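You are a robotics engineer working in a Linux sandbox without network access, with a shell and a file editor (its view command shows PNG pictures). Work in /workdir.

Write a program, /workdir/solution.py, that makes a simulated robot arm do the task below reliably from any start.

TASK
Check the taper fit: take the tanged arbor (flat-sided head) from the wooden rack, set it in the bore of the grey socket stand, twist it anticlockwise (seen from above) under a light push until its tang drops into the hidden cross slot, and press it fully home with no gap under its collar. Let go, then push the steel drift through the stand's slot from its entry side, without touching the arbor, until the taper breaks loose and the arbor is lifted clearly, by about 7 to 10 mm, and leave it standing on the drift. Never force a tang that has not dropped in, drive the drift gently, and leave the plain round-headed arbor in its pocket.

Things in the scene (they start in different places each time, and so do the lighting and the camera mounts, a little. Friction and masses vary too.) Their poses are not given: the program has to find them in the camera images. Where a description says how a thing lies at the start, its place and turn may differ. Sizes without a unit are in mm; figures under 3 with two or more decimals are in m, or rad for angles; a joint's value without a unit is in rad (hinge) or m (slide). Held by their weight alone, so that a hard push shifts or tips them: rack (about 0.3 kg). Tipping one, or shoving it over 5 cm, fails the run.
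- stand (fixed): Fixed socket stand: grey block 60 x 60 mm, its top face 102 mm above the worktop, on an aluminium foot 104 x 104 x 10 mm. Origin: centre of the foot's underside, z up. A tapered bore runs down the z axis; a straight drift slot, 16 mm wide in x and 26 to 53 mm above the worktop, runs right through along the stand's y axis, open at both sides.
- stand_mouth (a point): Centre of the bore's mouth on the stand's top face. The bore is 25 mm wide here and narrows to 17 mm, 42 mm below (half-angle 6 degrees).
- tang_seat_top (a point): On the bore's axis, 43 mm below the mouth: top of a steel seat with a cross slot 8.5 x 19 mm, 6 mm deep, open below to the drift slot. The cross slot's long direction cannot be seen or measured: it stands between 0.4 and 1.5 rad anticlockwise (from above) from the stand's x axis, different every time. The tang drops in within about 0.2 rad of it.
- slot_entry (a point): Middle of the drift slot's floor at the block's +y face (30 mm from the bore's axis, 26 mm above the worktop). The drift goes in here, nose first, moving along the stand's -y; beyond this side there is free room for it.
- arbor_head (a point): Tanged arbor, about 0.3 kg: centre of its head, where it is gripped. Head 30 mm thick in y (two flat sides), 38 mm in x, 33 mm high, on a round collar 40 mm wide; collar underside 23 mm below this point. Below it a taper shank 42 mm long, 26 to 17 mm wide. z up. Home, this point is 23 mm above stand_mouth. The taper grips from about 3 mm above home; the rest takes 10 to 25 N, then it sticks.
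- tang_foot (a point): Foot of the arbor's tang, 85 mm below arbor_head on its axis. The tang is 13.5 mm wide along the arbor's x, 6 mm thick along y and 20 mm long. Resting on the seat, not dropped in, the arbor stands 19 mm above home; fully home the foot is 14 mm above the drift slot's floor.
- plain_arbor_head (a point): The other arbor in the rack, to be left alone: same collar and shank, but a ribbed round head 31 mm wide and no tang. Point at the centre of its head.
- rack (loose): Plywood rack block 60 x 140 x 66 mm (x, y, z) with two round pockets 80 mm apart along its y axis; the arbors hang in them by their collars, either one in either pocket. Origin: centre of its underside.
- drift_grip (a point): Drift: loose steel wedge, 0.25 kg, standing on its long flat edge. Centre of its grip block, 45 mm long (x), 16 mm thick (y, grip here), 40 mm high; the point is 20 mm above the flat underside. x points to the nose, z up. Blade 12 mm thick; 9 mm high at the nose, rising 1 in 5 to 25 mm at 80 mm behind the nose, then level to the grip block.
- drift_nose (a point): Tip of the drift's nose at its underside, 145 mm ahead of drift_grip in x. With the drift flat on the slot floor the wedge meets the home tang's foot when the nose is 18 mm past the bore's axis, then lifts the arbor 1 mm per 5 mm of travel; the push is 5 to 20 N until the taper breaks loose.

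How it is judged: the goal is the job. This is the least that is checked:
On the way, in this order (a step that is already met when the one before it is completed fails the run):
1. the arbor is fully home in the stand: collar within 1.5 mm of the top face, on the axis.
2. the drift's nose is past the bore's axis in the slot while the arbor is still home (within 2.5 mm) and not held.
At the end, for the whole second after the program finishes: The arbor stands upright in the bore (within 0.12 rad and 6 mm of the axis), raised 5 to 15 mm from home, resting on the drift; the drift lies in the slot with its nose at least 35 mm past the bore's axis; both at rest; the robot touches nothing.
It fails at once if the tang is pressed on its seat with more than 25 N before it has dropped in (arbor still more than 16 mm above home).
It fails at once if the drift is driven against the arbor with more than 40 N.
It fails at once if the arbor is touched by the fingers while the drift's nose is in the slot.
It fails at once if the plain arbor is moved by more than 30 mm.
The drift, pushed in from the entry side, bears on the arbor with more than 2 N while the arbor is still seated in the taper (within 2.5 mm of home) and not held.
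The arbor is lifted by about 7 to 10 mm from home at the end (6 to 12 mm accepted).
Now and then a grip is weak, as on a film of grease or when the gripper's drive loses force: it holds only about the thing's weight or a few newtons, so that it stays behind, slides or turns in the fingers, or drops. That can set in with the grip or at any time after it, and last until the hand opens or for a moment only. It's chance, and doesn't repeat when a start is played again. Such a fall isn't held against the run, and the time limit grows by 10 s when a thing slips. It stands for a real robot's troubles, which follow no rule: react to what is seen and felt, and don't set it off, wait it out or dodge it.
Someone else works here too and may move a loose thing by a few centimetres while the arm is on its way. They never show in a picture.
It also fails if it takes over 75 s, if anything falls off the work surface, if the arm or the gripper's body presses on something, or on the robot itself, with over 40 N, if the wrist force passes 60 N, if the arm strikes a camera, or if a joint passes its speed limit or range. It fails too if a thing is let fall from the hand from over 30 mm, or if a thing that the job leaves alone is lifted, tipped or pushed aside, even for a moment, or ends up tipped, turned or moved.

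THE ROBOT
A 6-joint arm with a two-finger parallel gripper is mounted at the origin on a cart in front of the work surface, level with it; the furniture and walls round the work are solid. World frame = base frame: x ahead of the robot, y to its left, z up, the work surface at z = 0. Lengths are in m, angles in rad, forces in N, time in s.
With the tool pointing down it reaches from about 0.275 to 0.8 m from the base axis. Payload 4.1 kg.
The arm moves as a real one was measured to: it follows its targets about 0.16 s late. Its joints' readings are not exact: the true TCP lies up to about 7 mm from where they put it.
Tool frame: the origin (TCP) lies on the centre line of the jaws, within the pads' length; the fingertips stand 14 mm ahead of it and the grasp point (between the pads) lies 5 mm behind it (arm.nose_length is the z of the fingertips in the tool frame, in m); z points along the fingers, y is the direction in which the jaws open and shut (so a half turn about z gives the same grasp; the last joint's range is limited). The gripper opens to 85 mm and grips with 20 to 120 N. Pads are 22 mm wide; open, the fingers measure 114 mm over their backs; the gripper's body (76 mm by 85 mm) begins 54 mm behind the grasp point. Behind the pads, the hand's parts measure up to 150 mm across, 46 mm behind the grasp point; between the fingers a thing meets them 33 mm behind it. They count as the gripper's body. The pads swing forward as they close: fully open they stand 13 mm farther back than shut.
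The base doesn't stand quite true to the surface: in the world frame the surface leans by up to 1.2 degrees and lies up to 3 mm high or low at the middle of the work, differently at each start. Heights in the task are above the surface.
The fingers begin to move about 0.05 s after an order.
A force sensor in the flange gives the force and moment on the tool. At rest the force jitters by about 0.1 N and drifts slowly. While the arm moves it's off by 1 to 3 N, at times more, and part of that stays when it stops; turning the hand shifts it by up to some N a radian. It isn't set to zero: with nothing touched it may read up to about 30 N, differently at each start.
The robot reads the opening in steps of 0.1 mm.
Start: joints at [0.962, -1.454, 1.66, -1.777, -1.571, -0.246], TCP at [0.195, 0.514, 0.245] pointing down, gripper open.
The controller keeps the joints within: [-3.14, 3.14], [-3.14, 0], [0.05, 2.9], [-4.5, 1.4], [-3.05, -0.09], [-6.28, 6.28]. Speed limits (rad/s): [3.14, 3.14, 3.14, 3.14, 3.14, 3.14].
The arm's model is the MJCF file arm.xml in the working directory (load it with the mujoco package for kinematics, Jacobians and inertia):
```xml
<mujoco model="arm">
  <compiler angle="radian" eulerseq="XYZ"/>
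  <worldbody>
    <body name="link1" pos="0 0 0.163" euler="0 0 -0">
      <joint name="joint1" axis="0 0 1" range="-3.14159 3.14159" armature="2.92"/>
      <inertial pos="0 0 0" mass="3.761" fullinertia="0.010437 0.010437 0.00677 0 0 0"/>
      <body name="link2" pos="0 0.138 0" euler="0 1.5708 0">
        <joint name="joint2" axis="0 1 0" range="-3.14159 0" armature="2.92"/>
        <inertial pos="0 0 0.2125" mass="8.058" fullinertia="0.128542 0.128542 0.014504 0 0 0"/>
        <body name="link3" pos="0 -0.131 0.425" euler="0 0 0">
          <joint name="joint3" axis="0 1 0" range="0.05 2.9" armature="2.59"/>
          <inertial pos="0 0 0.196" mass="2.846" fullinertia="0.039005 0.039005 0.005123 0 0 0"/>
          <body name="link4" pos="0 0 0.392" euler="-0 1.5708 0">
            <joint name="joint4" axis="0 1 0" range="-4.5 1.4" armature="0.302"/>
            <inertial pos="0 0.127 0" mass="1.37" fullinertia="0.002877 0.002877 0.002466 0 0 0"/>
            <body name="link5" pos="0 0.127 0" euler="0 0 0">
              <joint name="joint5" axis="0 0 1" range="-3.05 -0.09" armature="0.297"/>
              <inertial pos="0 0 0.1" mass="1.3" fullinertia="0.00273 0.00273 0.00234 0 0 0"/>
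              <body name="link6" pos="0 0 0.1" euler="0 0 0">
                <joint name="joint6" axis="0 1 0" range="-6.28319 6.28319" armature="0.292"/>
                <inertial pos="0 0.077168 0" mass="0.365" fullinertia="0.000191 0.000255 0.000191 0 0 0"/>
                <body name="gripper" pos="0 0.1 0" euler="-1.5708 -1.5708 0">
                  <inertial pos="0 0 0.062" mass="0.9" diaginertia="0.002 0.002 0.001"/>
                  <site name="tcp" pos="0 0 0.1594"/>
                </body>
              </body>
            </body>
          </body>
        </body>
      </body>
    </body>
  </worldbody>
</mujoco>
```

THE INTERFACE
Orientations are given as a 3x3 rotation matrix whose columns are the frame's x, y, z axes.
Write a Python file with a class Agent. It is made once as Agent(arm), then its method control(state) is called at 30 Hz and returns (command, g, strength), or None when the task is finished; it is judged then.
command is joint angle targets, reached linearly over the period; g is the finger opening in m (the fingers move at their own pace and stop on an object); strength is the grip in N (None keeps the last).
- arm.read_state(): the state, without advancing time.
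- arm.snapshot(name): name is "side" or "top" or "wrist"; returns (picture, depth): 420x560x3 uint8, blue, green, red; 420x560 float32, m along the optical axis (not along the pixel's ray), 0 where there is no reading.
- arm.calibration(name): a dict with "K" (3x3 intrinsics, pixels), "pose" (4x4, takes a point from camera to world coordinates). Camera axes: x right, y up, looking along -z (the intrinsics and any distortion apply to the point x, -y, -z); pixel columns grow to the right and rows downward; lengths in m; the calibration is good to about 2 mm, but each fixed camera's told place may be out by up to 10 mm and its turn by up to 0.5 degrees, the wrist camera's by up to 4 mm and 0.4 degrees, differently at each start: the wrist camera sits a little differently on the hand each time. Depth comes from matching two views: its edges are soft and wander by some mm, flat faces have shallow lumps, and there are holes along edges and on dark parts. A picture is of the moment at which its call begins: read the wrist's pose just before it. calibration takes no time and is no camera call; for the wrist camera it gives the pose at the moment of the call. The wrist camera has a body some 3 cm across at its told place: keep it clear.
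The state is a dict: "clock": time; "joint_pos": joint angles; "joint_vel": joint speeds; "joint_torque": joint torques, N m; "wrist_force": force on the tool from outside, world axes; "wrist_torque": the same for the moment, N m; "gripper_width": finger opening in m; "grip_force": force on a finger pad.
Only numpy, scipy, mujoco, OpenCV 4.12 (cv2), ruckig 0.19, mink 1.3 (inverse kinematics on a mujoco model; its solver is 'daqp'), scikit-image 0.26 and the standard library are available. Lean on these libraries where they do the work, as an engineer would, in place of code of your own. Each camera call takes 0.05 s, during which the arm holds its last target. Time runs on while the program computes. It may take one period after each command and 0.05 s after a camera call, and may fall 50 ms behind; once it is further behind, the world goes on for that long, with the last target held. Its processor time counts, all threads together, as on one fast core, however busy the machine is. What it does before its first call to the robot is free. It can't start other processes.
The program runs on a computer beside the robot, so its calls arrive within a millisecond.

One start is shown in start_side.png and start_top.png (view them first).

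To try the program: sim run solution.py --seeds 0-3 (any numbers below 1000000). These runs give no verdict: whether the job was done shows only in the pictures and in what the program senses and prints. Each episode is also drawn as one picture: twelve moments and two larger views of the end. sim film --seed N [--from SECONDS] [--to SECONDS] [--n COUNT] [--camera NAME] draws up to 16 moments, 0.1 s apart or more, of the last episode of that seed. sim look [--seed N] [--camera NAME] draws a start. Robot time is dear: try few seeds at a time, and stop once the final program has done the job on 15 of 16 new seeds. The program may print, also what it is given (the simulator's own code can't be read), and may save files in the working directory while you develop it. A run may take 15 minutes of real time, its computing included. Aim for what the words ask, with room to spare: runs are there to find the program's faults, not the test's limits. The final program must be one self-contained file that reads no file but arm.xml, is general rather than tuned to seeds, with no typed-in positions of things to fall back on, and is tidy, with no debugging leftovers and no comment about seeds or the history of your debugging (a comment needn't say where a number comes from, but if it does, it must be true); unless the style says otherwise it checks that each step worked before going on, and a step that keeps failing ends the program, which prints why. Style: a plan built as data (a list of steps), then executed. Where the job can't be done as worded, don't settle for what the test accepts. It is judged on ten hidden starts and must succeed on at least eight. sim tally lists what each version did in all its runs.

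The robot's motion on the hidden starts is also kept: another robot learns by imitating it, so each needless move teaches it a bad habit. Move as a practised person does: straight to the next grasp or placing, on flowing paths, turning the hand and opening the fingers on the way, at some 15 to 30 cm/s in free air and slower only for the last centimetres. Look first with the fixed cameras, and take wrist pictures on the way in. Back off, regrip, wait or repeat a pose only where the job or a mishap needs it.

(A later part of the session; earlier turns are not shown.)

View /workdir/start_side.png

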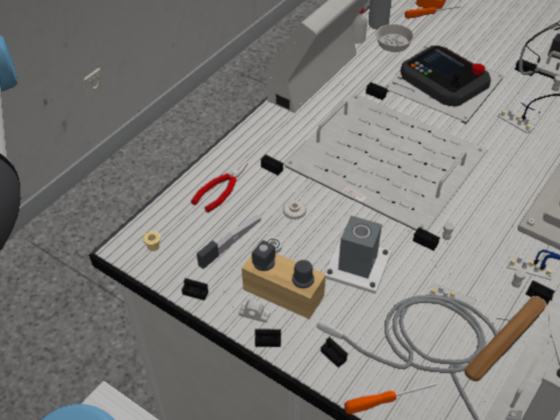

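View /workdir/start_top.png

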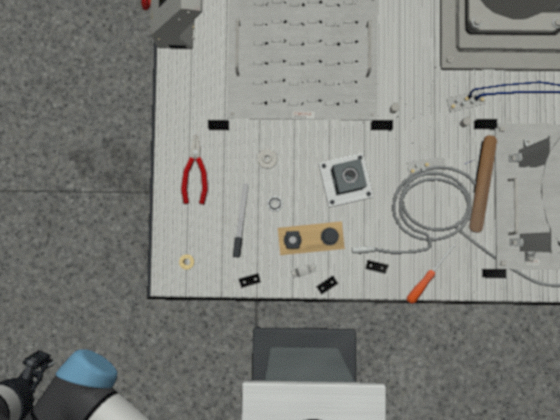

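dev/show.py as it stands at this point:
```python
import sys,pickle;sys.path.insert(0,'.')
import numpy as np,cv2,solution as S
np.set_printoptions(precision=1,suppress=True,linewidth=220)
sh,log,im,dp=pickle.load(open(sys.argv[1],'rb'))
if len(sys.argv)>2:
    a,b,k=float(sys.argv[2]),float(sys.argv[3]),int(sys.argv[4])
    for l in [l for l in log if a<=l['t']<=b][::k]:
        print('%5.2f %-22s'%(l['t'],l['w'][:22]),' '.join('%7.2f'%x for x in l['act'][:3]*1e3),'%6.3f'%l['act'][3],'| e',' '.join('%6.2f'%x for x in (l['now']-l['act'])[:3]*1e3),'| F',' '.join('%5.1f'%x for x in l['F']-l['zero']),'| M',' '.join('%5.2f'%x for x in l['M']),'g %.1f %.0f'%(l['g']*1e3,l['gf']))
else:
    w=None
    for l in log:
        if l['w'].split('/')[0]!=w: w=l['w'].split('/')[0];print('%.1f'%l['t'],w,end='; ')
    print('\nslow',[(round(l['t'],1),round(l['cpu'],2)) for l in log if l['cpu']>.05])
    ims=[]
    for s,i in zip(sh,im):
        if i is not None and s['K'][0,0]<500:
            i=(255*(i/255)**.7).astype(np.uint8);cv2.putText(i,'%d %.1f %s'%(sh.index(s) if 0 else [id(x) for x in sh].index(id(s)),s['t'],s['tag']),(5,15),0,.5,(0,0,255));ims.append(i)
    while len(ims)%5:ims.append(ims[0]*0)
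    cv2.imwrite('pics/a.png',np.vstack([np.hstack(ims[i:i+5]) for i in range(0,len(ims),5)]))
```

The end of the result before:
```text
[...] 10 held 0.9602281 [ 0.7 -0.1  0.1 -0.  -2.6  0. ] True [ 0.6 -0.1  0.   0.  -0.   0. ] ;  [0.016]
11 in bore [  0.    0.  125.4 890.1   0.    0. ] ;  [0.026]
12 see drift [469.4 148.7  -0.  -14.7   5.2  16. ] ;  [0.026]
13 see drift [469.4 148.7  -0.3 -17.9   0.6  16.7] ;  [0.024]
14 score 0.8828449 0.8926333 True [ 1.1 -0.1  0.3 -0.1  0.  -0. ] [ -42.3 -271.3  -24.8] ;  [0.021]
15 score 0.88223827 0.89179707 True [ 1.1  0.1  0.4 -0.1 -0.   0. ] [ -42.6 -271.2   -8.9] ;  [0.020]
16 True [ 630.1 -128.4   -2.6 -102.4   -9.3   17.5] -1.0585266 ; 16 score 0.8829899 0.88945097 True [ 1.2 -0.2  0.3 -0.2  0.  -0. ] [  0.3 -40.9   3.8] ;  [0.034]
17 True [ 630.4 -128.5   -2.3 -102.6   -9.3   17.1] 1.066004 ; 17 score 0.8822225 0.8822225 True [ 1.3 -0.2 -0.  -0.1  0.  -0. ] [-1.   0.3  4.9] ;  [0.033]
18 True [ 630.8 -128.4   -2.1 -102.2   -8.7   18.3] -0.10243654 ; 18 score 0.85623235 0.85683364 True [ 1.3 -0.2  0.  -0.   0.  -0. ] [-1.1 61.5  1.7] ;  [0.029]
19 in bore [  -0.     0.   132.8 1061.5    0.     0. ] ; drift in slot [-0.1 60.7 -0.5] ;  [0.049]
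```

```bash
cd /workdir; rm data/r_*; python dev/mk.py; time sim run dev/run.py --seeds 3-6
```

```text
seed 3: ran (24.83 s, 0.07 s of it while the program computed)
  peaks (forces smoothed over 0.04 s; joint_speed as a share of its limit): {'wrist_N': 32.38, 'joint_speed': 0.53}; upsets: ['drift was moved 25 mm at 1.2 s']
  printed:
    Gap under the collar: 0.5 mm.
    The arbor stands 7.1 mm above home.
    log /workdir/data/r_53342.pkl end 23.4
seed 4: ran (26.26 s, 0.09 s of it while the program computed)
  peaks (forces smoothed over 0.04 s; joint_speed as a share of its limit): {'wrist_N': 32.02, 'joint_speed': 0.56}
  printed:
    Gap under the collar: 0.6 mm.
    The arbor stands 8.0 mm above home.
    log /workdir/data/r_135792.pkl end 24.8
seed 5: ran (27.17 s, 0.15 s of it while the program computed)
  peaks (forces smoothed over 0.04 s; joint_speed as a share of its limit): {'wrist_N': 32.16, 'joint_speed': 0.56}
  printed:
    5.5 s, 'carry it to the stand': the arbor slipped out of the jaws; back to 'grip the arbor'.
    Gap under the collar: 0.6 mm.
    The arbor stands 8.1 mm above home.
    log /workdir/data/r_23018.pkl end 25.7
seed 6: ran (27.27 s, 0.05 s of it while the program computed)
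  peaks (forces smoothed over 0.04 s; joint_speed as a share of its limit): {'wrist_N': 32.7, 'joint_speed': 0.64}
  printed:
    Gap under the collar: 0.6 mm.
    The arbor stands 7.7 mm above home.
    log /workdir/data/r_55432.pkl end 25.9
seed 3 drawn, picture: /workdir/pics/film_16_3.png
seed 4 drawn, picture: /workdir/pics/film_16_4.png
seed 5 drawn, picture: /workdir/pics/film_16_5.png
seed 6 drawn, picture: /workdir/pics/film_16_6.png
4 run

real	2m14.848s
user	0m0.037s
sys	0m0.009s
```

```bash
cd /workdir; python dev/show.py data/r_23018.pkl; python dev/show.py data/r_23018.pkl 3.9 7.5 3;python dev/show.py data/r_53342.pkl 0 24 4
```

View /workdir/pics/a.png

```text
0.0 survey; 0.2 grip_arbor; 4.4 carry_arbor; 5.5 grip_arbor; 6.8 carry_arbor; 8.7 set_on_seat; 10.6 twist; 11.4 press_home; 13.3 release_arbor; 13.9 grip_drift; 17.2 carry_drift; 19.7 drive_drift; 24.7 release_drift; 25.7 ; 
slow [(0.0, 0.2), (23.9, 0.05)]
 3.92 grip_arbor/take/until   419.70 -119.22  102.78 -0.248 | e  -0.08   0.06 -13.35 | F  -0.1   0.2  -2.0 | M -1.04 -0.39  0.01 g 58.0 0
 4.02 grip_arbor/take/until   419.56 -119.14   94.41 -0.248 | e   0.06  -0.03  -5.36 | F   0.4   0.9  -0.9 | M -0.99 -0.36  0.01 g 58.0 0
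 4.12 grip_arbor/take/until   419.57 -119.14   90.72 -0.248 | e   0.05  -0.02  -1.67 | F  -0.3   0.6  -0.5 | M -1.01 -0.37  0.00 g 58.0 0
 4.22 grip_arbor/take/until   419.58 -119.14   89.49 -0.248 | e   0.04  -0.02  -0.44 | F  -0.2   0.1  -0.6 | M -1.04 -0.38  0.02 g 47.3 0
 4.32 grip_arbor/take/until   419.61 -119.16   89.16 -0.248 | e   0.01  -0.01  -0.12 | F  -0.6   0.2  -1.0 | M -1.03 -0.37  0.02 g 32.2 0
 4.42 carry_arbor/until       419.90 -119.29   89.47 -0.248 | e  -0.28   0.13  -0.39 | F  -1.5   1.7   8.0 | M -0.63 -0.03  0.02 g 28.8 97
 4.52 carry_arbor/until       419.90 -119.29   89.48 -0.248 | e  -0.28   0.13   1.77 | F  -1.0   1.2   6.8 | M -0.70 -0.16  0.01 g 28.8 97
 4.62 carry_arbor/until       419.49 -119.09   89.83 -0.248 | e   0.13  -0.08  10.38 | F  -0.1   0.8  -3.9 | M -1.01 -0.37 -0.01 g 29.4 43
 4.72 carry_arbor/until       419.39 -119.07   94.23 -0.248 | e   0.23  -0.09  22.75 | F  -0.1   0.8  -3.0 | M -1.10 -0.39  0.01 g 29.7 16
 4.82 carry_arbor/until       419.48 -119.11  105.12 -0.248 | e   0.14  -0.05  33.30 | F  -0.8   1.3  -4.0 | M -1.04 -0.38  0.00 g 29.7 11
 4.92 carry_arbor/until       419.71 -119.24  122.23 -0.248 | e  -0.09   0.08  38.17 | F  -2.4  -2.0  -2.2 | M -1.52 -0.15  0.04 g 27.9 0
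 5.02 carry_arbor/until       419.96 -119.41  142.75 -0.248 | e  -0.34   0.24  37.87 | F   0.1   2.1  -1.8 | M -1.00 -0.41 -0.02 g 11.8 0
 5.17 carry_arbor/keep_arbor  420.58 -119.77  169.72 -0.248 | e  -0.56   0.33 -19.89 | F  -0.0   0.5   7.6 | M -0.98 -0.34  0.01 g 1.5 0
 5.27 carry_arbor/keep_arbor  420.26 -119.55  159.34 -0.248 | e  -0.25   0.12  -9.52 | F  -0.2   1.0  -1.8 | M -0.99 -0.38 -0.01 g 15.8 0
 5.37 carry_arbor/keep_arbor  419.91 -119.37  152.59 -0.248 | e   0.10  -0.06  -2.76 | F  -0.1   0.5  -1.4 | M -1.02 -0.38 -0.01 g 30.8 0
 5.47 carry_arbor/keep_arbor  419.96 -119.41  150.59 -0.248 | e   0.05  -0.03  -0.76 | F   0.1   0.3  -1.4 | M -1.06 -0.42 -0.01 g 45.8 0
 5.67 grip_arbor/take/until   420.17 -119.45  149.74 -0.248 | e  -0.35   0.29  -0.98 | F  -0.1  -0.6   0.3 | M -1.10 -0.42 -0.00 g 58.0 0
 5.77 grip_arbor/take/until   420.08 -119.37  149.37 -0.248 | e  -0.26   0.66  -6.86 | F  -0.0  -0.5   1.0 | M -1.07 -0.42 -0.00 g 58.0 0
 5.87 grip_arbor/take/until   419.99 -119.08  146.50 -0.244 | e  -0.16   0.44 -15.24 | F  -0.5  -0.1   2.4 | M -1.01 -0.36 -0.00 g 58.0 0
 5.97 grip_arbor/take/until   420.02 -118.88  139.07 -0.242 | e  -0.19   0.23 -19.81 | F  -0.8   0.3   2.1 | M -0.96 -0.39 -0.02 g 58.0 0
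 6.07 grip_arbor/take/until   419.99 -118.78  128.53 -0.241 | e  -0.17   0.14 -21.27 | F   0.3  -0.9   1.5 | M -1.04 -0.42 -0.01 g 58.0 0
 6.17 grip_arbor/take/until   419.98 -118.76  116.93 -0.241 | e  -0.15   0.11 -20.88 | F  -0.4   0.3   1.3 | M -1.01 -0.36  0.01 g 58.0 0
 6.27 grip_arbor/take/until   419.94 -118.73  105.31 -0.240 | e  -0.12   0.08 -15.37 | F  -0.7   1.3  -0.4 | M -1.03 -0.39  0.01 g 58.0 0
 6.37 grip_arbor/take/until   419.80 -118.64   95.96 -0.240 | e   0.02  -0.01  -6.90 | F  -0.1   0.6   0.3 | M -1.00 -0.39 -0.01 g 58.0 0
 6.47 grip_arbor/take/until   419.79 -118.64   91.29 -0.240 | e   0.03  -0.01  -2.23 | F  -0.3   0.6   0.5 | M -0.96 -0.37 -0.01 g 58.0 0
 6.57 grip_arbor/take/until   419.78 -118.62   89.67 -0.240 | e   0.05  -0.02  -0.60 | F  -0.0   0.8   1.0 | M -0.97 -0.38 -0.01 g 52.1 0
 6.67 grip_arbor/take/until   419.81 -118.64   89.23 -0.240 | e   0.02  -0.01  -0.17 | F   0.2   0.3   1.0 | M -1.00 -0.41 -0.01 g 37.3 0
 6.77 grip_arbor/take/until   420.05 -118.75   89.41 -0.240 | e  -0.23   0.10  -0.35 | F  -0.7   0.5   7.0 | M -0.83 -0.24  0.00 g 28.7 98
 6.87 carry_arbor/until       420.06 -118.76   89.41 -0.240 | e  -0.23   0.11   0.59 | F  -1.1   0.8   7.6 | M -0.73 -0.14 -0.01 g 28.7 98
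 6.97 carry_arbor/until       419.88 -118.67   89.53 -0.240 | e  -0.06   0.03   6.82 | F  -0.2   0.2  -2.7 | M -1.01 -0.42 -0.01 g 28.7 99
 7.07 carry_arbor/until       419.51 -118.48   92.03 -0.241 | e   0.31  -0.17  18.60 | F  -0.9   0.1  -3.7 | M -1.04 -0.37  0.02 g 28.7 99
 7.17 carry_arbor/until       419.51 -118.47  100.57 -0.241 | e   0.31  -0.18  30.54 | F  -1.9   0.6  -3.5 | M -1.04 -0.36  0.02 g 28.7 99
 7.27 carry_arbor/until       419.69 -118.58  115.81 -0.240 | e   0.13  -0.07  37.29 | F   0.2  -1.0  -3.2 | M -1.06 -0.37  0.02 g 28.7 99
 7.37 carry_arbor/until       419.95 -118.74  135.51 -0.240 | e  -0.13   0.09  38.88 | F   0.2   0.5  -2.9 | M -1.02 -0.39  0.00 g 28.7 99
 0.00 survey                  199.04  514.01  248.41  1.208 | e   0.00   0.00   0.00 | F   5.3   0.2   1.0 | M  0.00 -0.07 -0.03 g 85.4 0
 0.23 grip_arbor/approach/un  199.07  513.99  248.40  1.208 | e   0.93  -2.19  -2.15 | F   5.4   0.3   1.0 | M  0.00 -0.07 -0.03 g 79.5 0
 0.37 grip_arbor/approach/un  199.84  512.24  246.80  1.204 | e   6.13 -14.16  -8.17 | F   4.9   0.9   0.5 | M  0.08 -0.01 -0.04 g 61.0 0
 0.50 grip_arbor/approach/un  204.34  502.09  240.98  1.184 | e  13.60 -31.49 -10.36 | F   4.1  -0.8   0.9 | M  0.11 -0.01 -0.04 g 58.0 0
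 0.63 grip_arbor/approach/un  214.41  479.54  233.48  1.140 | e  18.32 -42.92 -10.86 | F   4.9   0.8   1.6 | M  0.07 -0.03 -0.03 g 58.0 0
 0.77 grip_arbor/approach/un  228.25  448.43  225.69  1.078 | e  19.38 -46.04 -11.07 | F   4.5   0.3  -0.7 | M  0.03 -0.06 -0.03 g 58.0 0
 0.90 grip_arbor/approach/un  243.04  414.79  217.77  1.011 | e  19.50 -46.63 -11.15 | F   5.7   1.4  -0.7 | M -0.01 -0.07 -0.02 g 58.0 0
 1.03 grip_arbor/approach/un  257.94  380.66  209.77  0.944 | e  19.51 -46.73  -9.91 | F   5.0   0.4  -1.3 | M -0.03 -0.05 -0.03 g 58.0 0
 1.17 grip_arbor/approach/un  272.79  346.41  202.73  0.876 | e  19.55 -46.71  -3.73 | F   5.5   0.9  -0.7 | M -0.02 -0.05 -0.03 g 58.0 0
 1.30 grip_arbor/approach/un  287.67  312.20  199.87  0.808 | e  19.58 -46.73  -0.87 | F   5.5  -0.4   0.1 | M  0.00 -0.06 -0.02 g 58.0 0
 1.43 grip_arbor/approach/un  302.61  278.04  199.28  0.740 | e  19.54 -46.80  -0.28 | F   6.2  -0.0   1.4 | M -0.00 -0.06 -0.02 g 58.0 0
 1.57 grip_arbor/approach/un  317.51  243.88  199.14  0.672 | e  19.55 -46.86  -0.14 | F   4.8  -1.4   1.0 | M -0.01 -0.04 -0.02 g 58.0 0
 1.70 grip_arbor/approach/un  332.40  209.72  199.08  0.604 | e  19.56 -46.93  -0.08 | F   5.8  -0.5   1.8 | M -0.03 -0.04 -0.02 g 58.0 0
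 1.83 grip_arbor/approach/un  347.30  175.57  199.07  0.536 | e  19.57 -47.01  -0.07 | F   5.3  -2.2   0.5 | M -0.01 -0.05 -0.02 g 58.0 0
 1.97 grip_arbor/approach/un  362.16  141.41  199.03  0.468 | e  19.61 -47.09  -0.03 | F   6.5  -1.6   0.1 | M -0.02 -0.07 -0.01 g 58.0 0
 2.10 grip_arbor/approach/un  377.04  107.25  199.03  0.400 | e  19.64 -47.15  -0.03 | F   3.8  -1.3   0.5 | M -0.01 -0.04 -0.02 g 58.0 0
 2.28 grip_arbor/approach/un  396.87   62.40  206.21  0.310 | e  13.31 -32.75  -0.25 | F   6.9  -2.7   0.7 | M -0.28 -0.18 -0.04 g 58.0 0
 2.42 grip_arbor/approach/un  406.69   38.72  205.93  0.263 | e   9.40 -28.14  -6.76 | F   5.5  -1.7   2.1 | M -0.02 -0.08 -0.01 g 58.0 0
 2.55 grip_arbor/approach/un  414.02   18.19  201.20  0.212 | e   5.30 -12.78 -16.21 | F   5.0  -2.2   1.6 | M -0.13 -0.07 -0.02 g 58.0 0
 2.68 grip_arbor/take/until   418.08    8.50  189.64  0.157 | e   4.08  -0.98 -19.32 | F  -0.1  -0.1  -1.0 | M -0.11 -0.04 -0.01 g 58.0 0
 2.87 grip_arbor/take/until   421.52    7.30  173.59  0.116 | e   1.08   0.51 -19.15 | F   0.9   0.3   0.7 | M -0.04 -0.08 -0.01 g 58.0 0
 3.00 grip_arbor/take/until   422.51    7.64  159.78  0.124 | e   0.41   0.31 -21.33 | F  -0.4   0.3  -0.2 | M -0.04 -0.05  0.00 g 58.0 0
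 3.13 grip_arbor/take/until   422.95    7.83  144.18  0.146 | e   0.09   0.17 -21.73 | F  -0.4   0.1   0.2 | M -0.05 -0.05 -0.03 g 58.0 0
 3.27 grip_arbor/take/until   423.17    7.92  128.25  0.155 | e  -0.13   0.08 -21.81 | F   0.2   0.5  -0.1 | M -0.03 -0.04  0.00 g 58.0 0
 3.40 grip_arbor/take/until   423.21    7.94  112.28  0.157 | e  -0.17   0.06 -19.35 | F  -0.5  -0.0  -0.1 | M -0.04 -0.04 -0.01 g 58.0 0
 3.53 grip_arbor/take/until   423.05    7.99   98.18  0.157 | e  -0.02   0.01  -8.66 | F   0.0   0.7  -0.3 | M -0.04 -0.06 -0.01 g 58.0 0
 3.67 grip_arbor/take/until   422.99    8.01   91.44  0.157 | e   0.05  -0.00  -1.93 | F  -0.6   0.5  -0.4 | M -0.04 -0.03 -0.01 g 58.0 0
 3.80 grip_arbor/take/until   423.00    8.01   89.85  0.157 | e   0.04  -0.01  -0.34 | F  -0.1   0.9  -0.2 | M -0.02 -0.05 -0.01 g 42.3 0
 3.93 grip_arbor/take/until   423.35    7.94   89.96  0.157 | e  -0.31   0.06  -0.45 | F  -2.1   1.7   9.1 | M  0.18  0.50 -0.01 g 28.9 96
 4.07 carry_arbor/until       423.35    7.94   89.97  0.157 | e  -0.31   0.07   1.76 | F  -1.9   1.5   8.4 | M  0.18  0.49  0.01 g 28.9 96
 4.20 carry_arbor/until       422.80    8.07   91.14  0.157 | e   0.24  -0.06  14.30 | F   0.7   1.1  -3.5 | M -0.01 -0.03 -0.01 g 28.9 97
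 4.33 carry_arbor/until       422.73    8.07  101.09  0.157 | e   0.31  -0.06  30.47 | F  -0.9  -0.8  -4.8 | M -0.04 -0.04 -0.01 g 28.9 97
 4.47 carry_arbor/until       423.05    7.98  122.57  0.157 | e  -0.01   0.02  38.30 | F   0.4   1.0  -2.8 | M -0.03 -0.04 -0.02 g 28.9 97
 4.60 carry_arbor             424.12    7.89  149.93  0.157 | e  -0.33   0.11  36.32 | F   0.5   1.2  -2.1 | M -0.03 -0.06 -0.01 g 28.9 97
 4.78 carry_arbor/until       424.03    7.93  179.91  0.157 | e   1.97  -0.95  19.24 | F  -0.0   0.0  -2.7 | M -0.02 -0.03 -0.00 g 28.9 97
 4.92 carry_arbor/until       425.73    7.16  193.94  0.158 | e  13.98  -6.47   7.06 | F  -0.9   1.0  -2.9 | M  0.02  0.08 -0.01 g 28.9 97
 5.05 carry_arbor/until       435.77    2.59  199.58  0.162 | e  31.37 -14.49   1.42 | F  -0.3   0.9  -3.0 | M  0.05  0.14 -0.01 g 28.9 97
 5.18 carry_arbor/until       458.17   -7.65  201.01  0.170 | e  42.68 -19.74  -0.01 | F  -1.0   0.6  -2.9 | M  0.02  0.08 -0.01 g 28.9 97
 5.32 carry_arbor/until       489.05  -21.82  201.38  0.180 | e  45.73 -21.14  -0.38 | F   0.8  -0.4  -1.8 | M -0.02 -0.03 -0.01 g 28.9 97
 5.45 carry_arbor/until       522.42  -37.16  201.41  0.192 | e  46.29 -21.38  -0.41 | F   1.0   0.4  -1.8 | M -0.03 -0.05 -0.01 g 28.9 97
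 5.58 carry_arbor/until       556.28  -52.72  201.38  0.204 | e  45.11 -20.82  -0.38 | F   0.5   0.8  -3.1 | M -0.01 -0.05  0.00 g 28.9 97
 5.77 carry_arbor/until       597.42  -71.98  199.25  0.218 | e  26.51 -11.30   0.10 | F   0.4   0.4  -2.1 | M -0.08 -0.14 -0.02 g 28.9 97
 5.90 carry_arbor/until       616.50  -80.11  199.12  0.221 | e  15.91  -5.53   0.22 | F  -0.4   1.2  -3.0 | M -0.08 -0.15 -0.02 g 28.9 97
 6.03 carry_arbor             628.29  -84.34  198.96  0.210 | e   2.35  -3.01   0.41 | F   0.5   1.4  -2.6 | M -0.03 -0.19 -0.01 g 28.9 97
 6.22 set_on_seat/until       630.59  -86.75  198.81  0.189 | e  -0.98  -0.87   0.23 | F  -0.9  -0.2   0.5 | M -0.04 -0.06 -0.00 g 28.9 97
 6.35 set_on_seat/until       629.81  -87.48  198.64  0.180 | e  -0.17  -0.05  -7.26 | F  -0.2   0.4   0.5 | M -0.03 -0.05 -0.01 g 28.9 97
 6.48 set_on_seat/until       629.65  -87.53  193.50  0.177 | e  -0.01  -0.01 -12.78 | F  -0.4  -0.3   1.3 | M -0.05 -0.05 -0.01 g 28.9 97
 6.62 set_on_seat/until       629.59  -87.50  184.06  0.177 | e   0.06  -0.04 -14.01 | F   0.4   0.3   1.4 | M -0.02 -0.07 -0.01 g 28.9 97
 6.75 set_on_seat/until       629.56  -87.49  173.60  0.177 | e   0.08  -0.05 -14.22 | F   0.4   0.3   0.7 | M -0.02 -0.04 -0.02 g 28.9 97
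 6.88 set_on_seat/until       629.55  -87.51  163.00  0.177 | e   0.09  -0.03 -11.96 | F  -0.2  -0.3  -0.4 | M -0.03 -0.06 -0.00 g 28.9 97
 7.07 set_on_seat/until       629.44  -87.47  152.12  0.177 | e   0.54   0.08  -2.43 | F  -0.3  -1.2   0.6 | M -0.02 -0.05 -0.01 g 28.9 97
 7.20 set_on_seat/until       629.68  -87.38  149.86  0.178 | e   0.30  -0.01  -2.79 | F  -0.1  -0.6   0.4 | M -0.03 -0.07 -0.01 g 28.9 97
 7.33 set_on_seat/until       629.83  -87.35  147.77  0.179 | e   0.15  -0.04  -2.27 | F  -1.0  -0.9   0.4 | M -0.03 -0.05 -0.02 g 28.9 97
 7.52 set_on_seat             629.81  -87.36  145.36  0.179 | e   0.36  -0.05  -0.49 | F  -0.5  -0.3  -0.6 | M -0.03 -0.02 -0.01 g 28.9 97
 7.65 set_on_seat             629.94  -87.36  144.80  0.179 | e   0.22  -0.04  -0.59 | F  -0.3  -0.6   0.0 | M -0.02 -0.07 -0.01 g 28.9 97
 7.78 set_on_seat             630.00  -87.36  144.15  0.179 | e   0.16  -0.05  -0.61 | F  -0.2  -0.3  -0.2 | M -0.04 -0.05 -0.01 g 28.9 97
 7.92 twist                   630.13  -87.37  143.76  0.179 | e   0.03  -0.03  -0.54 | F  -1.3   0.1   4.5 | M  0.12  0.24 -0.00 g 28.9 97
 8.05 twist                   630.22  -87.40  143.59  0.180 | e  -0.06  -0.01  -0.40 | F  -1.4   0.2   6.4 | M  0.14  0.37 -0.02 g 28.9 97
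 8.18 twist                   630.27  -87.44  143.54  0.195 | e  -0.10   0.03  -0.36 | F  -0.9  -0.9   5.9 | M  0.00  0.16 -0.02 g 28.9 97
 8.32 twist                   630.31  -87.49  143.49  0.243 | e  -0.14   0.09  -0.36 | F  -0.5  -0.9   5.7 | M -0.09 -0.04 -0.02 g 28.9 97
 8.45 twist                   630.26  -87.48  143.35  0.305 | e  -0.10   0.07  -0.27 | F  -0.7  -0.2   3.9 | M -0.06 -0.09 -0.03 g 28.9 97
 8.58 twist                   630.11  -87.48  142.91  0.371 | e   0.05   0.07  -0.45 | F   1.0  -0.3  -0.1 | M -0.28 -0.29 -0.02 g 28.9 97
 8.72 twist                   630.09  -87.47  142.44  0.415 | e   0.07   0.06  -0.64 | F  -0.3   0.0   0.1 | M -0.26 -0.22 -0.02 g 28.9 97
 8.85 twist                   630.08  -87.46  141.80  0.426 | e   0.09   0.06  -0.68 | F   0.1  -0.2   0.2 | M -0.26 -0.22 -0.01 g 28.9 97
 9.03 press_home/until        630.14  -87.60  141.22  0.428 | e   0.01  -0.00  -0.88 | F   0.4   0.3  -0.3 | M -0.29 -0.23 -0.01 g 28.9 97
 9.17 press_home/until        630.13  -87.59  140.41  0.429 | e   0.03  -0.02  -3.36 | F   0.0   0.2   0.5 | M -0.17 -0.14 -0.02 g 28.9 97
 9.30 press_home/until        630.07  -87.62  137.86  0.429 | e   0.08   0.02  -4.15 | F  -0.5   0.1   0.8 | M -0.20 -0.16 -0.02 g 28.9 97
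 9.43 press_home/until        630.06  -87.63  134.67  0.429 | e   0.09   0.02  -4.29 | F  -0.6   0.0   0.2 | M -0.20 -0.16 -0.01 g 28.9 97
 9.57 press_home/until        630.05  -87.64  131.36  0.429 | e   0.10   0.03  -3.34 | F   0.5  -0.7   0.9 | M -0.21 -0.17 -0.02 g 28.9 97
 9.70 press_home/until        630.17  -87.57  128.81  0.429 | e  -0.01  -0.03  -1.31 | F   1.2   0.3   1.0 | M -0.01 -0.63 -0.02 g 28.9 97
 9.83 press_home/until        630.25  -87.53  127.78  0.429 | e  -0.10  -0.07  -1.25 | F   2.0   0.6   1.4 | M  0.10 -0.71 -0.01 g 28.9 97
 9.97 press_home/until        630.33  -87.54  126.95  0.429 | e  -0.17  -0.07  -1.37 | F   1.4   0.5   3.8 | M  0.16 -0.51 -0.03 g 28.9 97
10.10 press_home/until        630.38  -87.54  126.33  0.429 | e  -0.23  -0.06  -1.59 | F  -1.2   2.2   9.7 | M  0.41  0.31 -0.00 g 28.9 98
10.23 press_home/until        630.42  -87.54  125.91  0.429 | e  -0.28  -0.07  -1.82 | F  -5.4   2.4  16.5 | M  0.71  1.32 -0.01 g 28.9 99
10.37 press_home/until        630.45  -87.52  125.62  0.429 | e  -0.37  -0.08  -2.03 | F  -9.1   3.7  21.8 | M  0.98  2.21  0.01 g 28.9 99
10.50 press_home/until        630.47  -87.53  125.44  0.429 | e  -0.49  -0.06  -2.21 | F -11.1   4.2  27.0 | M  1.15  2.77  0.03 g 28.9 100
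10.63 press_home/until        630.45  -87.53  125.32  0.429 | e  -0.61  -0.03  -2.34 | F -12.4   4.9  29.7 | M  1.23  3.07  0.03 g 28.9 100
10.77 press_home/until        630.43  -87.54  125.25  0.429 | e  -0.73   0.01  -2.47 | F -12.1   4.5  31.7 | M  1.27  3.13  0.03 g 28.9 101
10.90 press_home/until        630.40  -87.55  125.21  0.429 | e  -0.83   0.04  -2.58 | F -11.8   4.2  32.2 | M  1.24  3.02  0.03 g 28.9 101
11.03 release_arbor/let_go/u  630.34  -87.53  125.14  0.429 | e   0.03  -0.03   0.04 | F  -4.0   1.3  14.5 | M  0.31  0.76  0.17 g 30.4 24
11.17 release_arbor/until     630.18  -87.51  124.66  0.429 | e   0.19  -0.04   0.79 | F  -0.4   0.4   2.9 | M -0.02 -0.05 -0.01 g 49.1 0
11.30 release_arbor/until     630.29  -87.54  125.37  0.429 | e   0.09  -0.02   7.10 | F  -0.6  -0.1   1.8 | M -0.02 -0.04 -0.01 g 50.0 0
11.43 release_arbor/until     630.22  -87.54  130.36  0.429 | e   0.16  -0.02  21.65 | F  -0.6   0.5   1.3 | M -0.01 -0.02 -0.01 g 50.0 0
11.57 release_arbor/until     630.33  -87.57  145.55  0.429 | e   0.04   0.02  29.13 | F  -1.4   1.3   2.1 | M -0.02 -0.02 -0.01 g 50.0 0
11.75 grip_drift/until        613.00  -95.66  157.79  0.426 | e  -0.94   1.05  15.63 | F   0.2   0.2   2.1 | M -0.03 -0.04 -0.02 g 48.6 0
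11.88 grip_drift/until        612.32  -94.70  169.13  0.426 | e  -6.83  10.32   6.33 | F   1.1   0.1   3.0 | M -0.07 -0.09 -0.02 g 36.0 0
12.02 grip_drift/until        607.56  -87.34  174.11  0.419 | e -17.53  26.99   1.36 | F   0.5  -0.8   2.5 | M -0.13 -0.10 -0.01 g 36.0 0
12.15 grip_drift/until        595.32  -68.10  175.21  0.402 | e -25.26  38.82   0.25 | F   0.3  -1.0   3.1 | M -0.14 -0.00 -0.03 g 36.0 0
12.28 grip_drift/until        577.45  -40.00  175.60  0.377 | e -27.59  42.13  -0.14 | F  -0.8   0.4   4.1 | M -0.11  0.15 -0.02 g 36.0 0
12.42 grip_drift/until        557.76   -9.19  175.74  0.351 | e -28.08  42.72  -0.27 | F   0.6   0.1   2.2 | M -0.15  0.27 -0.02 g 36.0 0
12.55 grip_drift/until        537.69   22.16  175.74  0.324 | e -28.22  42.77  -0.28 | F  -0.5  -0.4   3.3 | M -0.17  0.41 -0.02 g 36.0 0
12.68 grip_drift/approach/un  517.57   53.61  175.68  0.297 | e -28.01  42.72  -0.49 | F  -0.1   0.9   3.8 | M -0.19  0.53 -0.04 g 36.0 0
12.82 grip_drift/approach/un  497.75   85.07  175.21  0.271 | e -25.11  42.64  -6.66 | F  -1.3  -0.3   2.7 | M -0.19  0.68 -0.03 g 36.0 0
12.95 grip_drift/approach/un  480.04  116.42  170.41  0.250 | e -23.96  38.60 -14.91 | F   1.3   0.6   3.6 | M -0.18  0.72 -0.02 g 36.0 0
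13.13 grip_drift/approach/un  458.18  152.54  156.85  0.227 | e -15.16  17.82 -13.72 | F  -1.0   0.0   3.7 | M -0.17  0.92  0.03 g 36.0 0
13.27 grip_drift/approach/un  447.74  165.60  146.79  0.213 | e  -7.18   6.81 -16.91 | F  -2.4  -0.1   2.3 | M -0.15  0.99  0.03 g 36.0 0
13.45 grip_drift/approach/un  441.45  171.79  132.13  0.201 | e  -1.40   1.13 -14.47 | F  -1.1  -0.0   3.8 | M -0.17  0.97 -0.01 g 36.0 0
13.58 grip_drift/approach/un  440.55  172.90  121.68  0.194 | e  -2.15   9.98 -18.65 | F  -0.9  -0.9   1.6 | M -0.25  0.95 -0.07 g 36.0 0
13.72 grip_drift/approach/un  439.29  179.83  108.22  0.180 | e  -2.52  17.35 -19.86 | F  -1.3  -1.3   3.0 | M -0.24  0.94 -0.05 g 36.0 0
13.85 grip_drift/approach/un  437.68  192.10   93.74  0.162 | e  -2.51  11.47 -20.04 | F  -0.7  -1.3   2.7 | M -0.17  0.96 -0.00 g 36.0 0
14.03 grip_drift/take/until   435.54  202.20   74.74  0.143 | e  -0.39   1.32 -16.51 | F  -1.1   1.7  -0.3 | M -0.14  1.00  0.03 g 36.0 0
14.17 grip_drift/take/until   435.38  203.44   62.94  0.140 | e  -0.20   0.04 -20.71 | F  -0.2   1.5  -0.0 | M -0.17  0.95  0.01 g 36.0 0
14.30 grip_drift/take/until   435.42  203.52   47.89  0.139 | e  -0.24  -0.03 -21.66 | F   0.6   1.3  -0.4 | M -0.16  0.97 -0.01 g 36.0 0
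14.43 grip_drift/take/until   435.43  203.52   32.04  0.139 | e  -0.25  -0.04 -21.57 | F   0.9   1.3  -0.1 | M -0.16  0.97 -0.02 g 36.0 0
14.57 grip_drift/take/until   435.44  203.52   16.38  0.139 | e  -0.26  -0.03 -15.24 | F   0.1   0.2  -0.6 | M -0.18  0.99 -0.02 g 36.0 0
14.70 grip_drift/take/until   435.18  203.45    4.94  0.139 | e  -0.00   0.03  -4.62 | F  -0.4   1.6  -0.8 | M -0.17  1.03 -0.01 g 36.0 0
14.83 grip_drift/take/until   435.13  203.46    1.18  0.139 | e   0.05   0.03  -0.86 | F  -0.4   0.3  -0.5 | M -0.17  0.97 -0.02 g 34.6 0
14.97 grip_drift/take/until   435.17  203.44    0.47  0.139 | e   0.01   0.04  -0.14 | F  -3.1   3.1   6.4 | M  0.12  0.28  0.06 g 15.5 36
15.10 carry_drift/until       435.36  203.51    0.63  0.139 | e  -0.18  -0.03  -0.03 | F  -1.8  -0.1   4.2 | M -0.16  0.66 -0.05 g 14.6 117
15.23 carry_drift/until       435.22  203.48    0.73  0.139 | e  -0.04   0.00   6.84 | F  -0.4   0.2  -2.9 | M -0.22  1.29 -0.03 g 14.6 117
15.37 carry_drift/until       434.90  203.37    5.17  0.139 | e   0.28   0.11  18.62 | F   1.0   0.8  -3.4 | M -0.26  1.52 -0.04 g 14.6 117
15.55 carry_drift/until       435.73  203.38   23.34  0.139 | e   0.16  -0.07  13.88 | F   0.9   0.8  -2.8 | M -0.23  1.32 -0.03 g 14.6 117
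15.68 carry_drift/until       435.86  203.32   33.20  0.137 | e   3.86  -1.76   6.80 | F   1.2   1.1  -2.8 | M -0.23  1.41 -0.01 g 14.6 117
15.82 carry_drift/until       438.61  201.92   38.28  0.110 | e  12.46  -5.55   1.72 | F  -0.6   0.4  -2.6 | M -0.19  1.46 -0.01 g 14.6 117
15.95 carry_drift/until       447.44  197.65   39.17  0.028 | e  22.37  -9.85   0.83 | F  -0.1   0.7  -2.6 | M -0.07  1.50  0.02 g 14.6 117
16.08 carry_drift/until       463.42  190.20   38.94 -0.118 | e  28.14 -12.35   1.06 | F  -1.2   1.1  -5.5 | M  0.12  1.52  0.02 g 14.6 117
16.22 carry_drift/until       483.79  180.98   38.61 -0.305 | e  29.59 -13.10   1.39 | F   0.7   0.3  -1.7 | M  0.39  1.41  0.03 g 14.6 117
16.35 carry_drift/until       505.35  171.33   38.45 -0.502 | e  29.85 -13.42   1.55 | F  -0.8  -0.2  -3.3 | M  0.65  1.28  0.03 g 14.6 117
16.48 carry_drift/until       527.19  161.62   38.40 -0.702 | e  29.84 -13.69   1.60 | F  -0.5   0.3  -4.3 | M  0.92  1.14  0.06 g 14.6 117
16.62 carry_drift/until       549.16  151.88   38.43 -0.901 | e  29.65 -13.91   1.57 | F  -1.0   0.8  -1.8 | M  1.10  0.93  0.06 g 14.6 117
16.75 carry_drift/until       571.13  142.21   38.54 -1.100 | e  26.68 -12.93   1.46 | F  -0.5  -0.5  -3.5 | M  1.27  0.67  0.08 g 14.6 117
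16.93 carry_drift/until       596.42  128.99   38.89 -1.323 | e  12.68  -7.83  -0.15 | F  -0.6   1.8  -2.4 | M  1.35  0.29  0.12 g 14.6 117
17.07 carry_drift/until       605.70  123.28   38.39 -1.418 | e   6.41 -13.29  -5.22 | F  -0.4   1.3  -2.2 | M  1.42  0.15  0.15 g 14.6 117
17.20 carry_drift/until       610.71  113.90   34.78 -1.473 | e   3.66 -15.87  -3.61 | F  -0.0   1.7  -2.9 | M  1.46  0.12  0.11 g 14.6 117
17.33 carry_drift/until       613.29  102.53   31.67 -1.490 | e   2.65  -7.48  -0.51 | F  -1.0  -0.4  -3.3 | M  1.38  0.12  0.08 g 14.6 117
17.52 drive_drift/until       615.67   97.67   28.17 -1.494 | e   0.55  -1.16   0.48 | F  -0.0   0.5  -0.2 | M  1.40  0.11  0.10 g 14.6 117
17.65 drive_drift/until       615.97   96.72   28.33 -1.494 | e   0.45  -2.73   1.17 | F   0.3   0.4   0.0 | M  1.46  0.12  0.09 g 14.6 117
17.78 drive_drift/until       616.19   94.85   28.99 -1.494 | e   0.44  -3.52   0.51 | F   0.2   0.9   0.2 | M  1.44  0.13  0.09 g 14.6 117
17.92 drive_drift/until       616.38   92.34   29.17 -1.494 | e   0.45  -3.66   0.33 | F   0.2   1.0   0.5 | M  1.44  0.13  0.10 g 14.6 117
18.05 drive_drift/until       616.59   89.71   29.21 -1.494 | e   0.45  -3.69   0.29 | F  -0.5  -0.2   0.2 | M  1.43  0.13  0.09 g 14.6 117
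18.18 drive_drift/until       616.80   87.05   29.22 -1.494 | e   0.45  -3.70   0.28 | F   0.7  -0.8   0.5 | M  1.43  0.12  0.09 g 14.6 117
18.32 drive_drift/until       617.01   84.40   29.21 -1.494 | e   0.60  -4.56  -0.36 | F   0.9   0.2   1.1 | M  1.43  0.13  0.09 g 14.6 117
18.45 drive_drift/until       617.35   81.11   28.80 -1.494 | e   0.70  -7.23  -1.55 | F   0.4   0.3   0.3 | M  1.45  0.13  0.10 g 14.6 117
18.58 drive_drift/until       617.74   75.97   27.49 -1.494 | e   0.75  -8.07  -1.49 | F   0.1   0.3  -0.1 | M  1.45  0.13  0.09 g 14.6 117
18.72 drive_drift/until       618.15   70.13   26.19 -1.494 | e   0.78  -8.21  -0.19 | F  -0.6   0.8   0.4 | M  1.44  0.12  0.08 g 14.6 117
18.90 drive_drift/until       618.85   62.08   25.72 -1.494 | e   0.57  -6.16   0.27 | F   0.2  -0.0   1.6 | M  1.15  0.10  0.08 g 14.6 117
19.03 drive_drift/until       619.21   57.62   25.78 -1.494 | e   0.65  -7.69   0.22 | F  -0.3   0.2   2.1 | M  1.21  0.11  0.08 g 14.6 117
19.17 drive_drift/until       619.62   52.09   25.83 -1.494 | e   0.56  -7.86   0.17 | F   0.1  -0.0   1.1 | M  1.20  0.12  0.08 g 14.6 117
19.30 drive_drift/until       619.97   46.50   25.85 -1.494 | e   0.32  -2.94   0.15 | F   0.0   0.4   2.2 | M  1.12  0.12  0.09 g 14.6 117
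19.43 drive_drift/until       620.14   44.10   25.86 -1.494 | e   0.26  -0.63   0.14 | F  -0.4  -0.1   2.4 | M  1.11  0.12  0.08 g 14.6 117
19.57 drive_drift/until       620.28   43.67   25.87 -1.493 | e   0.23  -1.67   0.13 | F  -0.3   0.6   1.9 | M  1.15  0.13  0.09 g 14.6 117
19.70 drive_drift/until       620.39   42.53   25.88 -1.493 | e   0.22  -1.98   0.12 | F   0.4   0.7   2.4 | M  1.12  0.11  0.08 g 14.6 117
19.83 drive_drift/until       620.50   41.11   25.88 -1.493 | e   0.22  -2.03   0.12 | F   0.3   0.5   2.2 | M  1.13  0.11  0.07 g 14.6 117
19.97 drive_drift/until       620.62   39.66   25.88 -1.493 | e   0.22  -2.04   0.12 | F  -0.5   1.3   2.7 | M  1.12  0.11  0.10 g 14.6 117
20.10 drive_drift/until       620.74   38.20   25.90 -1.493 | e   0.21  -2.04   0.10 | F  -0.1   0.7   1.8 | M  1.11  0.10  0.07 g 14.6 117
20.23 drive_drift/until       620.85   36.74   25.90 -1.493 | e   0.21  -2.04   0.10 | F  -0.9   0.8   2.5 | M  1.09  0.11  0.07 g 14.6 117
20.37 drive_drift/until       620.96   35.27   25.90 -1.493 | e   0.21  -2.04   0.10 | F  -1.1   1.0   2.3 | M  1.10  0.11  0.08 g 14.6 117
20.50 drive_drift/until       621.08   33.82   25.91 -1.493 | e   0.20  -2.05   0.09 | F  -0.7   1.4   1.9 | M  1.14  0.11  0.08 g 14.6 117
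20.63 drive_drift/until       621.22   32.47   25.94 -1.493 | e   0.17  -2.16   0.06 | F  -0.5   2.8   2.7 | M  1.38  0.16  0.06 g 14.6 117
20.77 drive_drift/until       621.38   31.25   25.99 -1.492 | e   0.12  -2.41   0.01 | F  -2.1   5.9   4.2 | M  1.81  0.27 -0.01 g 14.6 118
20.90 drive_drift/until       621.53   30.07   26.03 -1.492 | e   0.08  -2.69  -0.03 | F  -1.5   8.4   5.2 | M  2.20  0.33 -0.04 g 14.6 118
21.08 drive_drift/until       622.05   24.41   25.94 -1.492 | e   0.13  -2.84   0.06 | F  -1.0   5.1   4.1 | M  1.72  0.16  0.12 g 14.6 118
21.22 drive_drift/until       622.16   22.65   25.96 -1.492 | e   0.26  -4.40   0.04 | F  -0.6   4.0   3.7 | M  1.57  0.18  0.08 g 14.6 118
21.35 drive_drift/until       622.35   19.66   25.97 -1.492 | e   0.30  -4.73   0.03 | F  -0.5   2.8   3.2 | M  1.40  0.15  0.09 g 14.6 118
21.48 drive_drift/until       622.58   16.37   25.97 -1.491 | e   0.32  -4.77   0.03 | F   0.1   2.7   2.9 | M  1.36  0.14  0.09 g 14.6 118
21.67 drive_drift/until       622.87   12.13   26.08 -1.491 | e   0.28  -3.85  -0.08 | F  -0.5   2.9   3.6 | M  1.33  0.16  0.08 g 14.6 118
21.80 drive_drift/until       623.11    9.52   26.06 -1.491 | e   0.31  -4.56  -0.06 | F  -0.2   2.6   4.2 | M  1.25  0.17  0.08 g 14.6 118
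21.93 drive_drift/until       623.39    6.36   26.07 -1.491 | e   0.30  -4.72  -0.07 | F  -0.7   2.8   5.0 | M  1.21  0.15  0.08 g 14.6 118
22.07 drive_drift/until       623.67    3.07   26.08 -1.491 | e   0.29  -4.75  -0.08 | F  -0.1   3.4   3.8 | M  1.21  0.15  0.07 g 14.6 118
22.20 drive_drift/until       623.96   -0.25   26.11 -1.491 | e   0.28  -4.46  -0.11 | F  -0.7   3.1   4.5 | M  1.17  0.15  0.08 g 14.6 118
22.33 drive_drift/until       624.23   -3.28   26.12 -1.490 | e   0.10  -1.70  -0.12 | F  -0.9   3.6   5.2 | M  1.13  0.15  0.08 g 14.6 118
22.52 release_drift/let_go/u  624.26   -4.76   25.93 -1.491 | e   0.02  -0.23  -0.03 | F  -0.2   0.3   3.4 | M  0.92  0.11  0.07 g 20.5 0
22.65 release_drift/until     624.27   -4.96   25.91 -1.491 | e   0.01  -0.03   0.93 | F  -0.3   0.0   3.7 | M  0.94  0.10  0.08 g 35.9 0
22.78 release_drift/until     624.20   -5.00   26.69 -1.491 | e   0.08   0.00  10.38 | F   0.2   0.5   2.6 | M  0.98  0.11  0.09 g 36.0 0
22.92 release_drift/until     624.09   -5.01   33.93 -1.491 | e   0.19   0.01  26.41 | F  -0.2   0.7   2.5 | M  1.02  0.11  0.08 g 36.0 0
23.05 release_drift/until     624.25   -5.01   52.55 -1.491 | e   0.03   0.01  34.69 | F  -0.0   0.5   2.3 | M  0.98  0.10  0.09 g 36.0 0
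23.18 release_drift/until     624.54   -5.00   77.55 -1.491 | e  -0.26   0.00  27.60 | F   0.2   0.3   4.5 | M  0.92  0.10  0.09 g 36.0 0
23.32 release_drift/until     624.65   -4.98   98.03 -1.491 | e  -0.37  -0.01  11.91 | F   1.4  -0.4   4.1 | M  0.88  0.09  0.10 g 36.0 0
```

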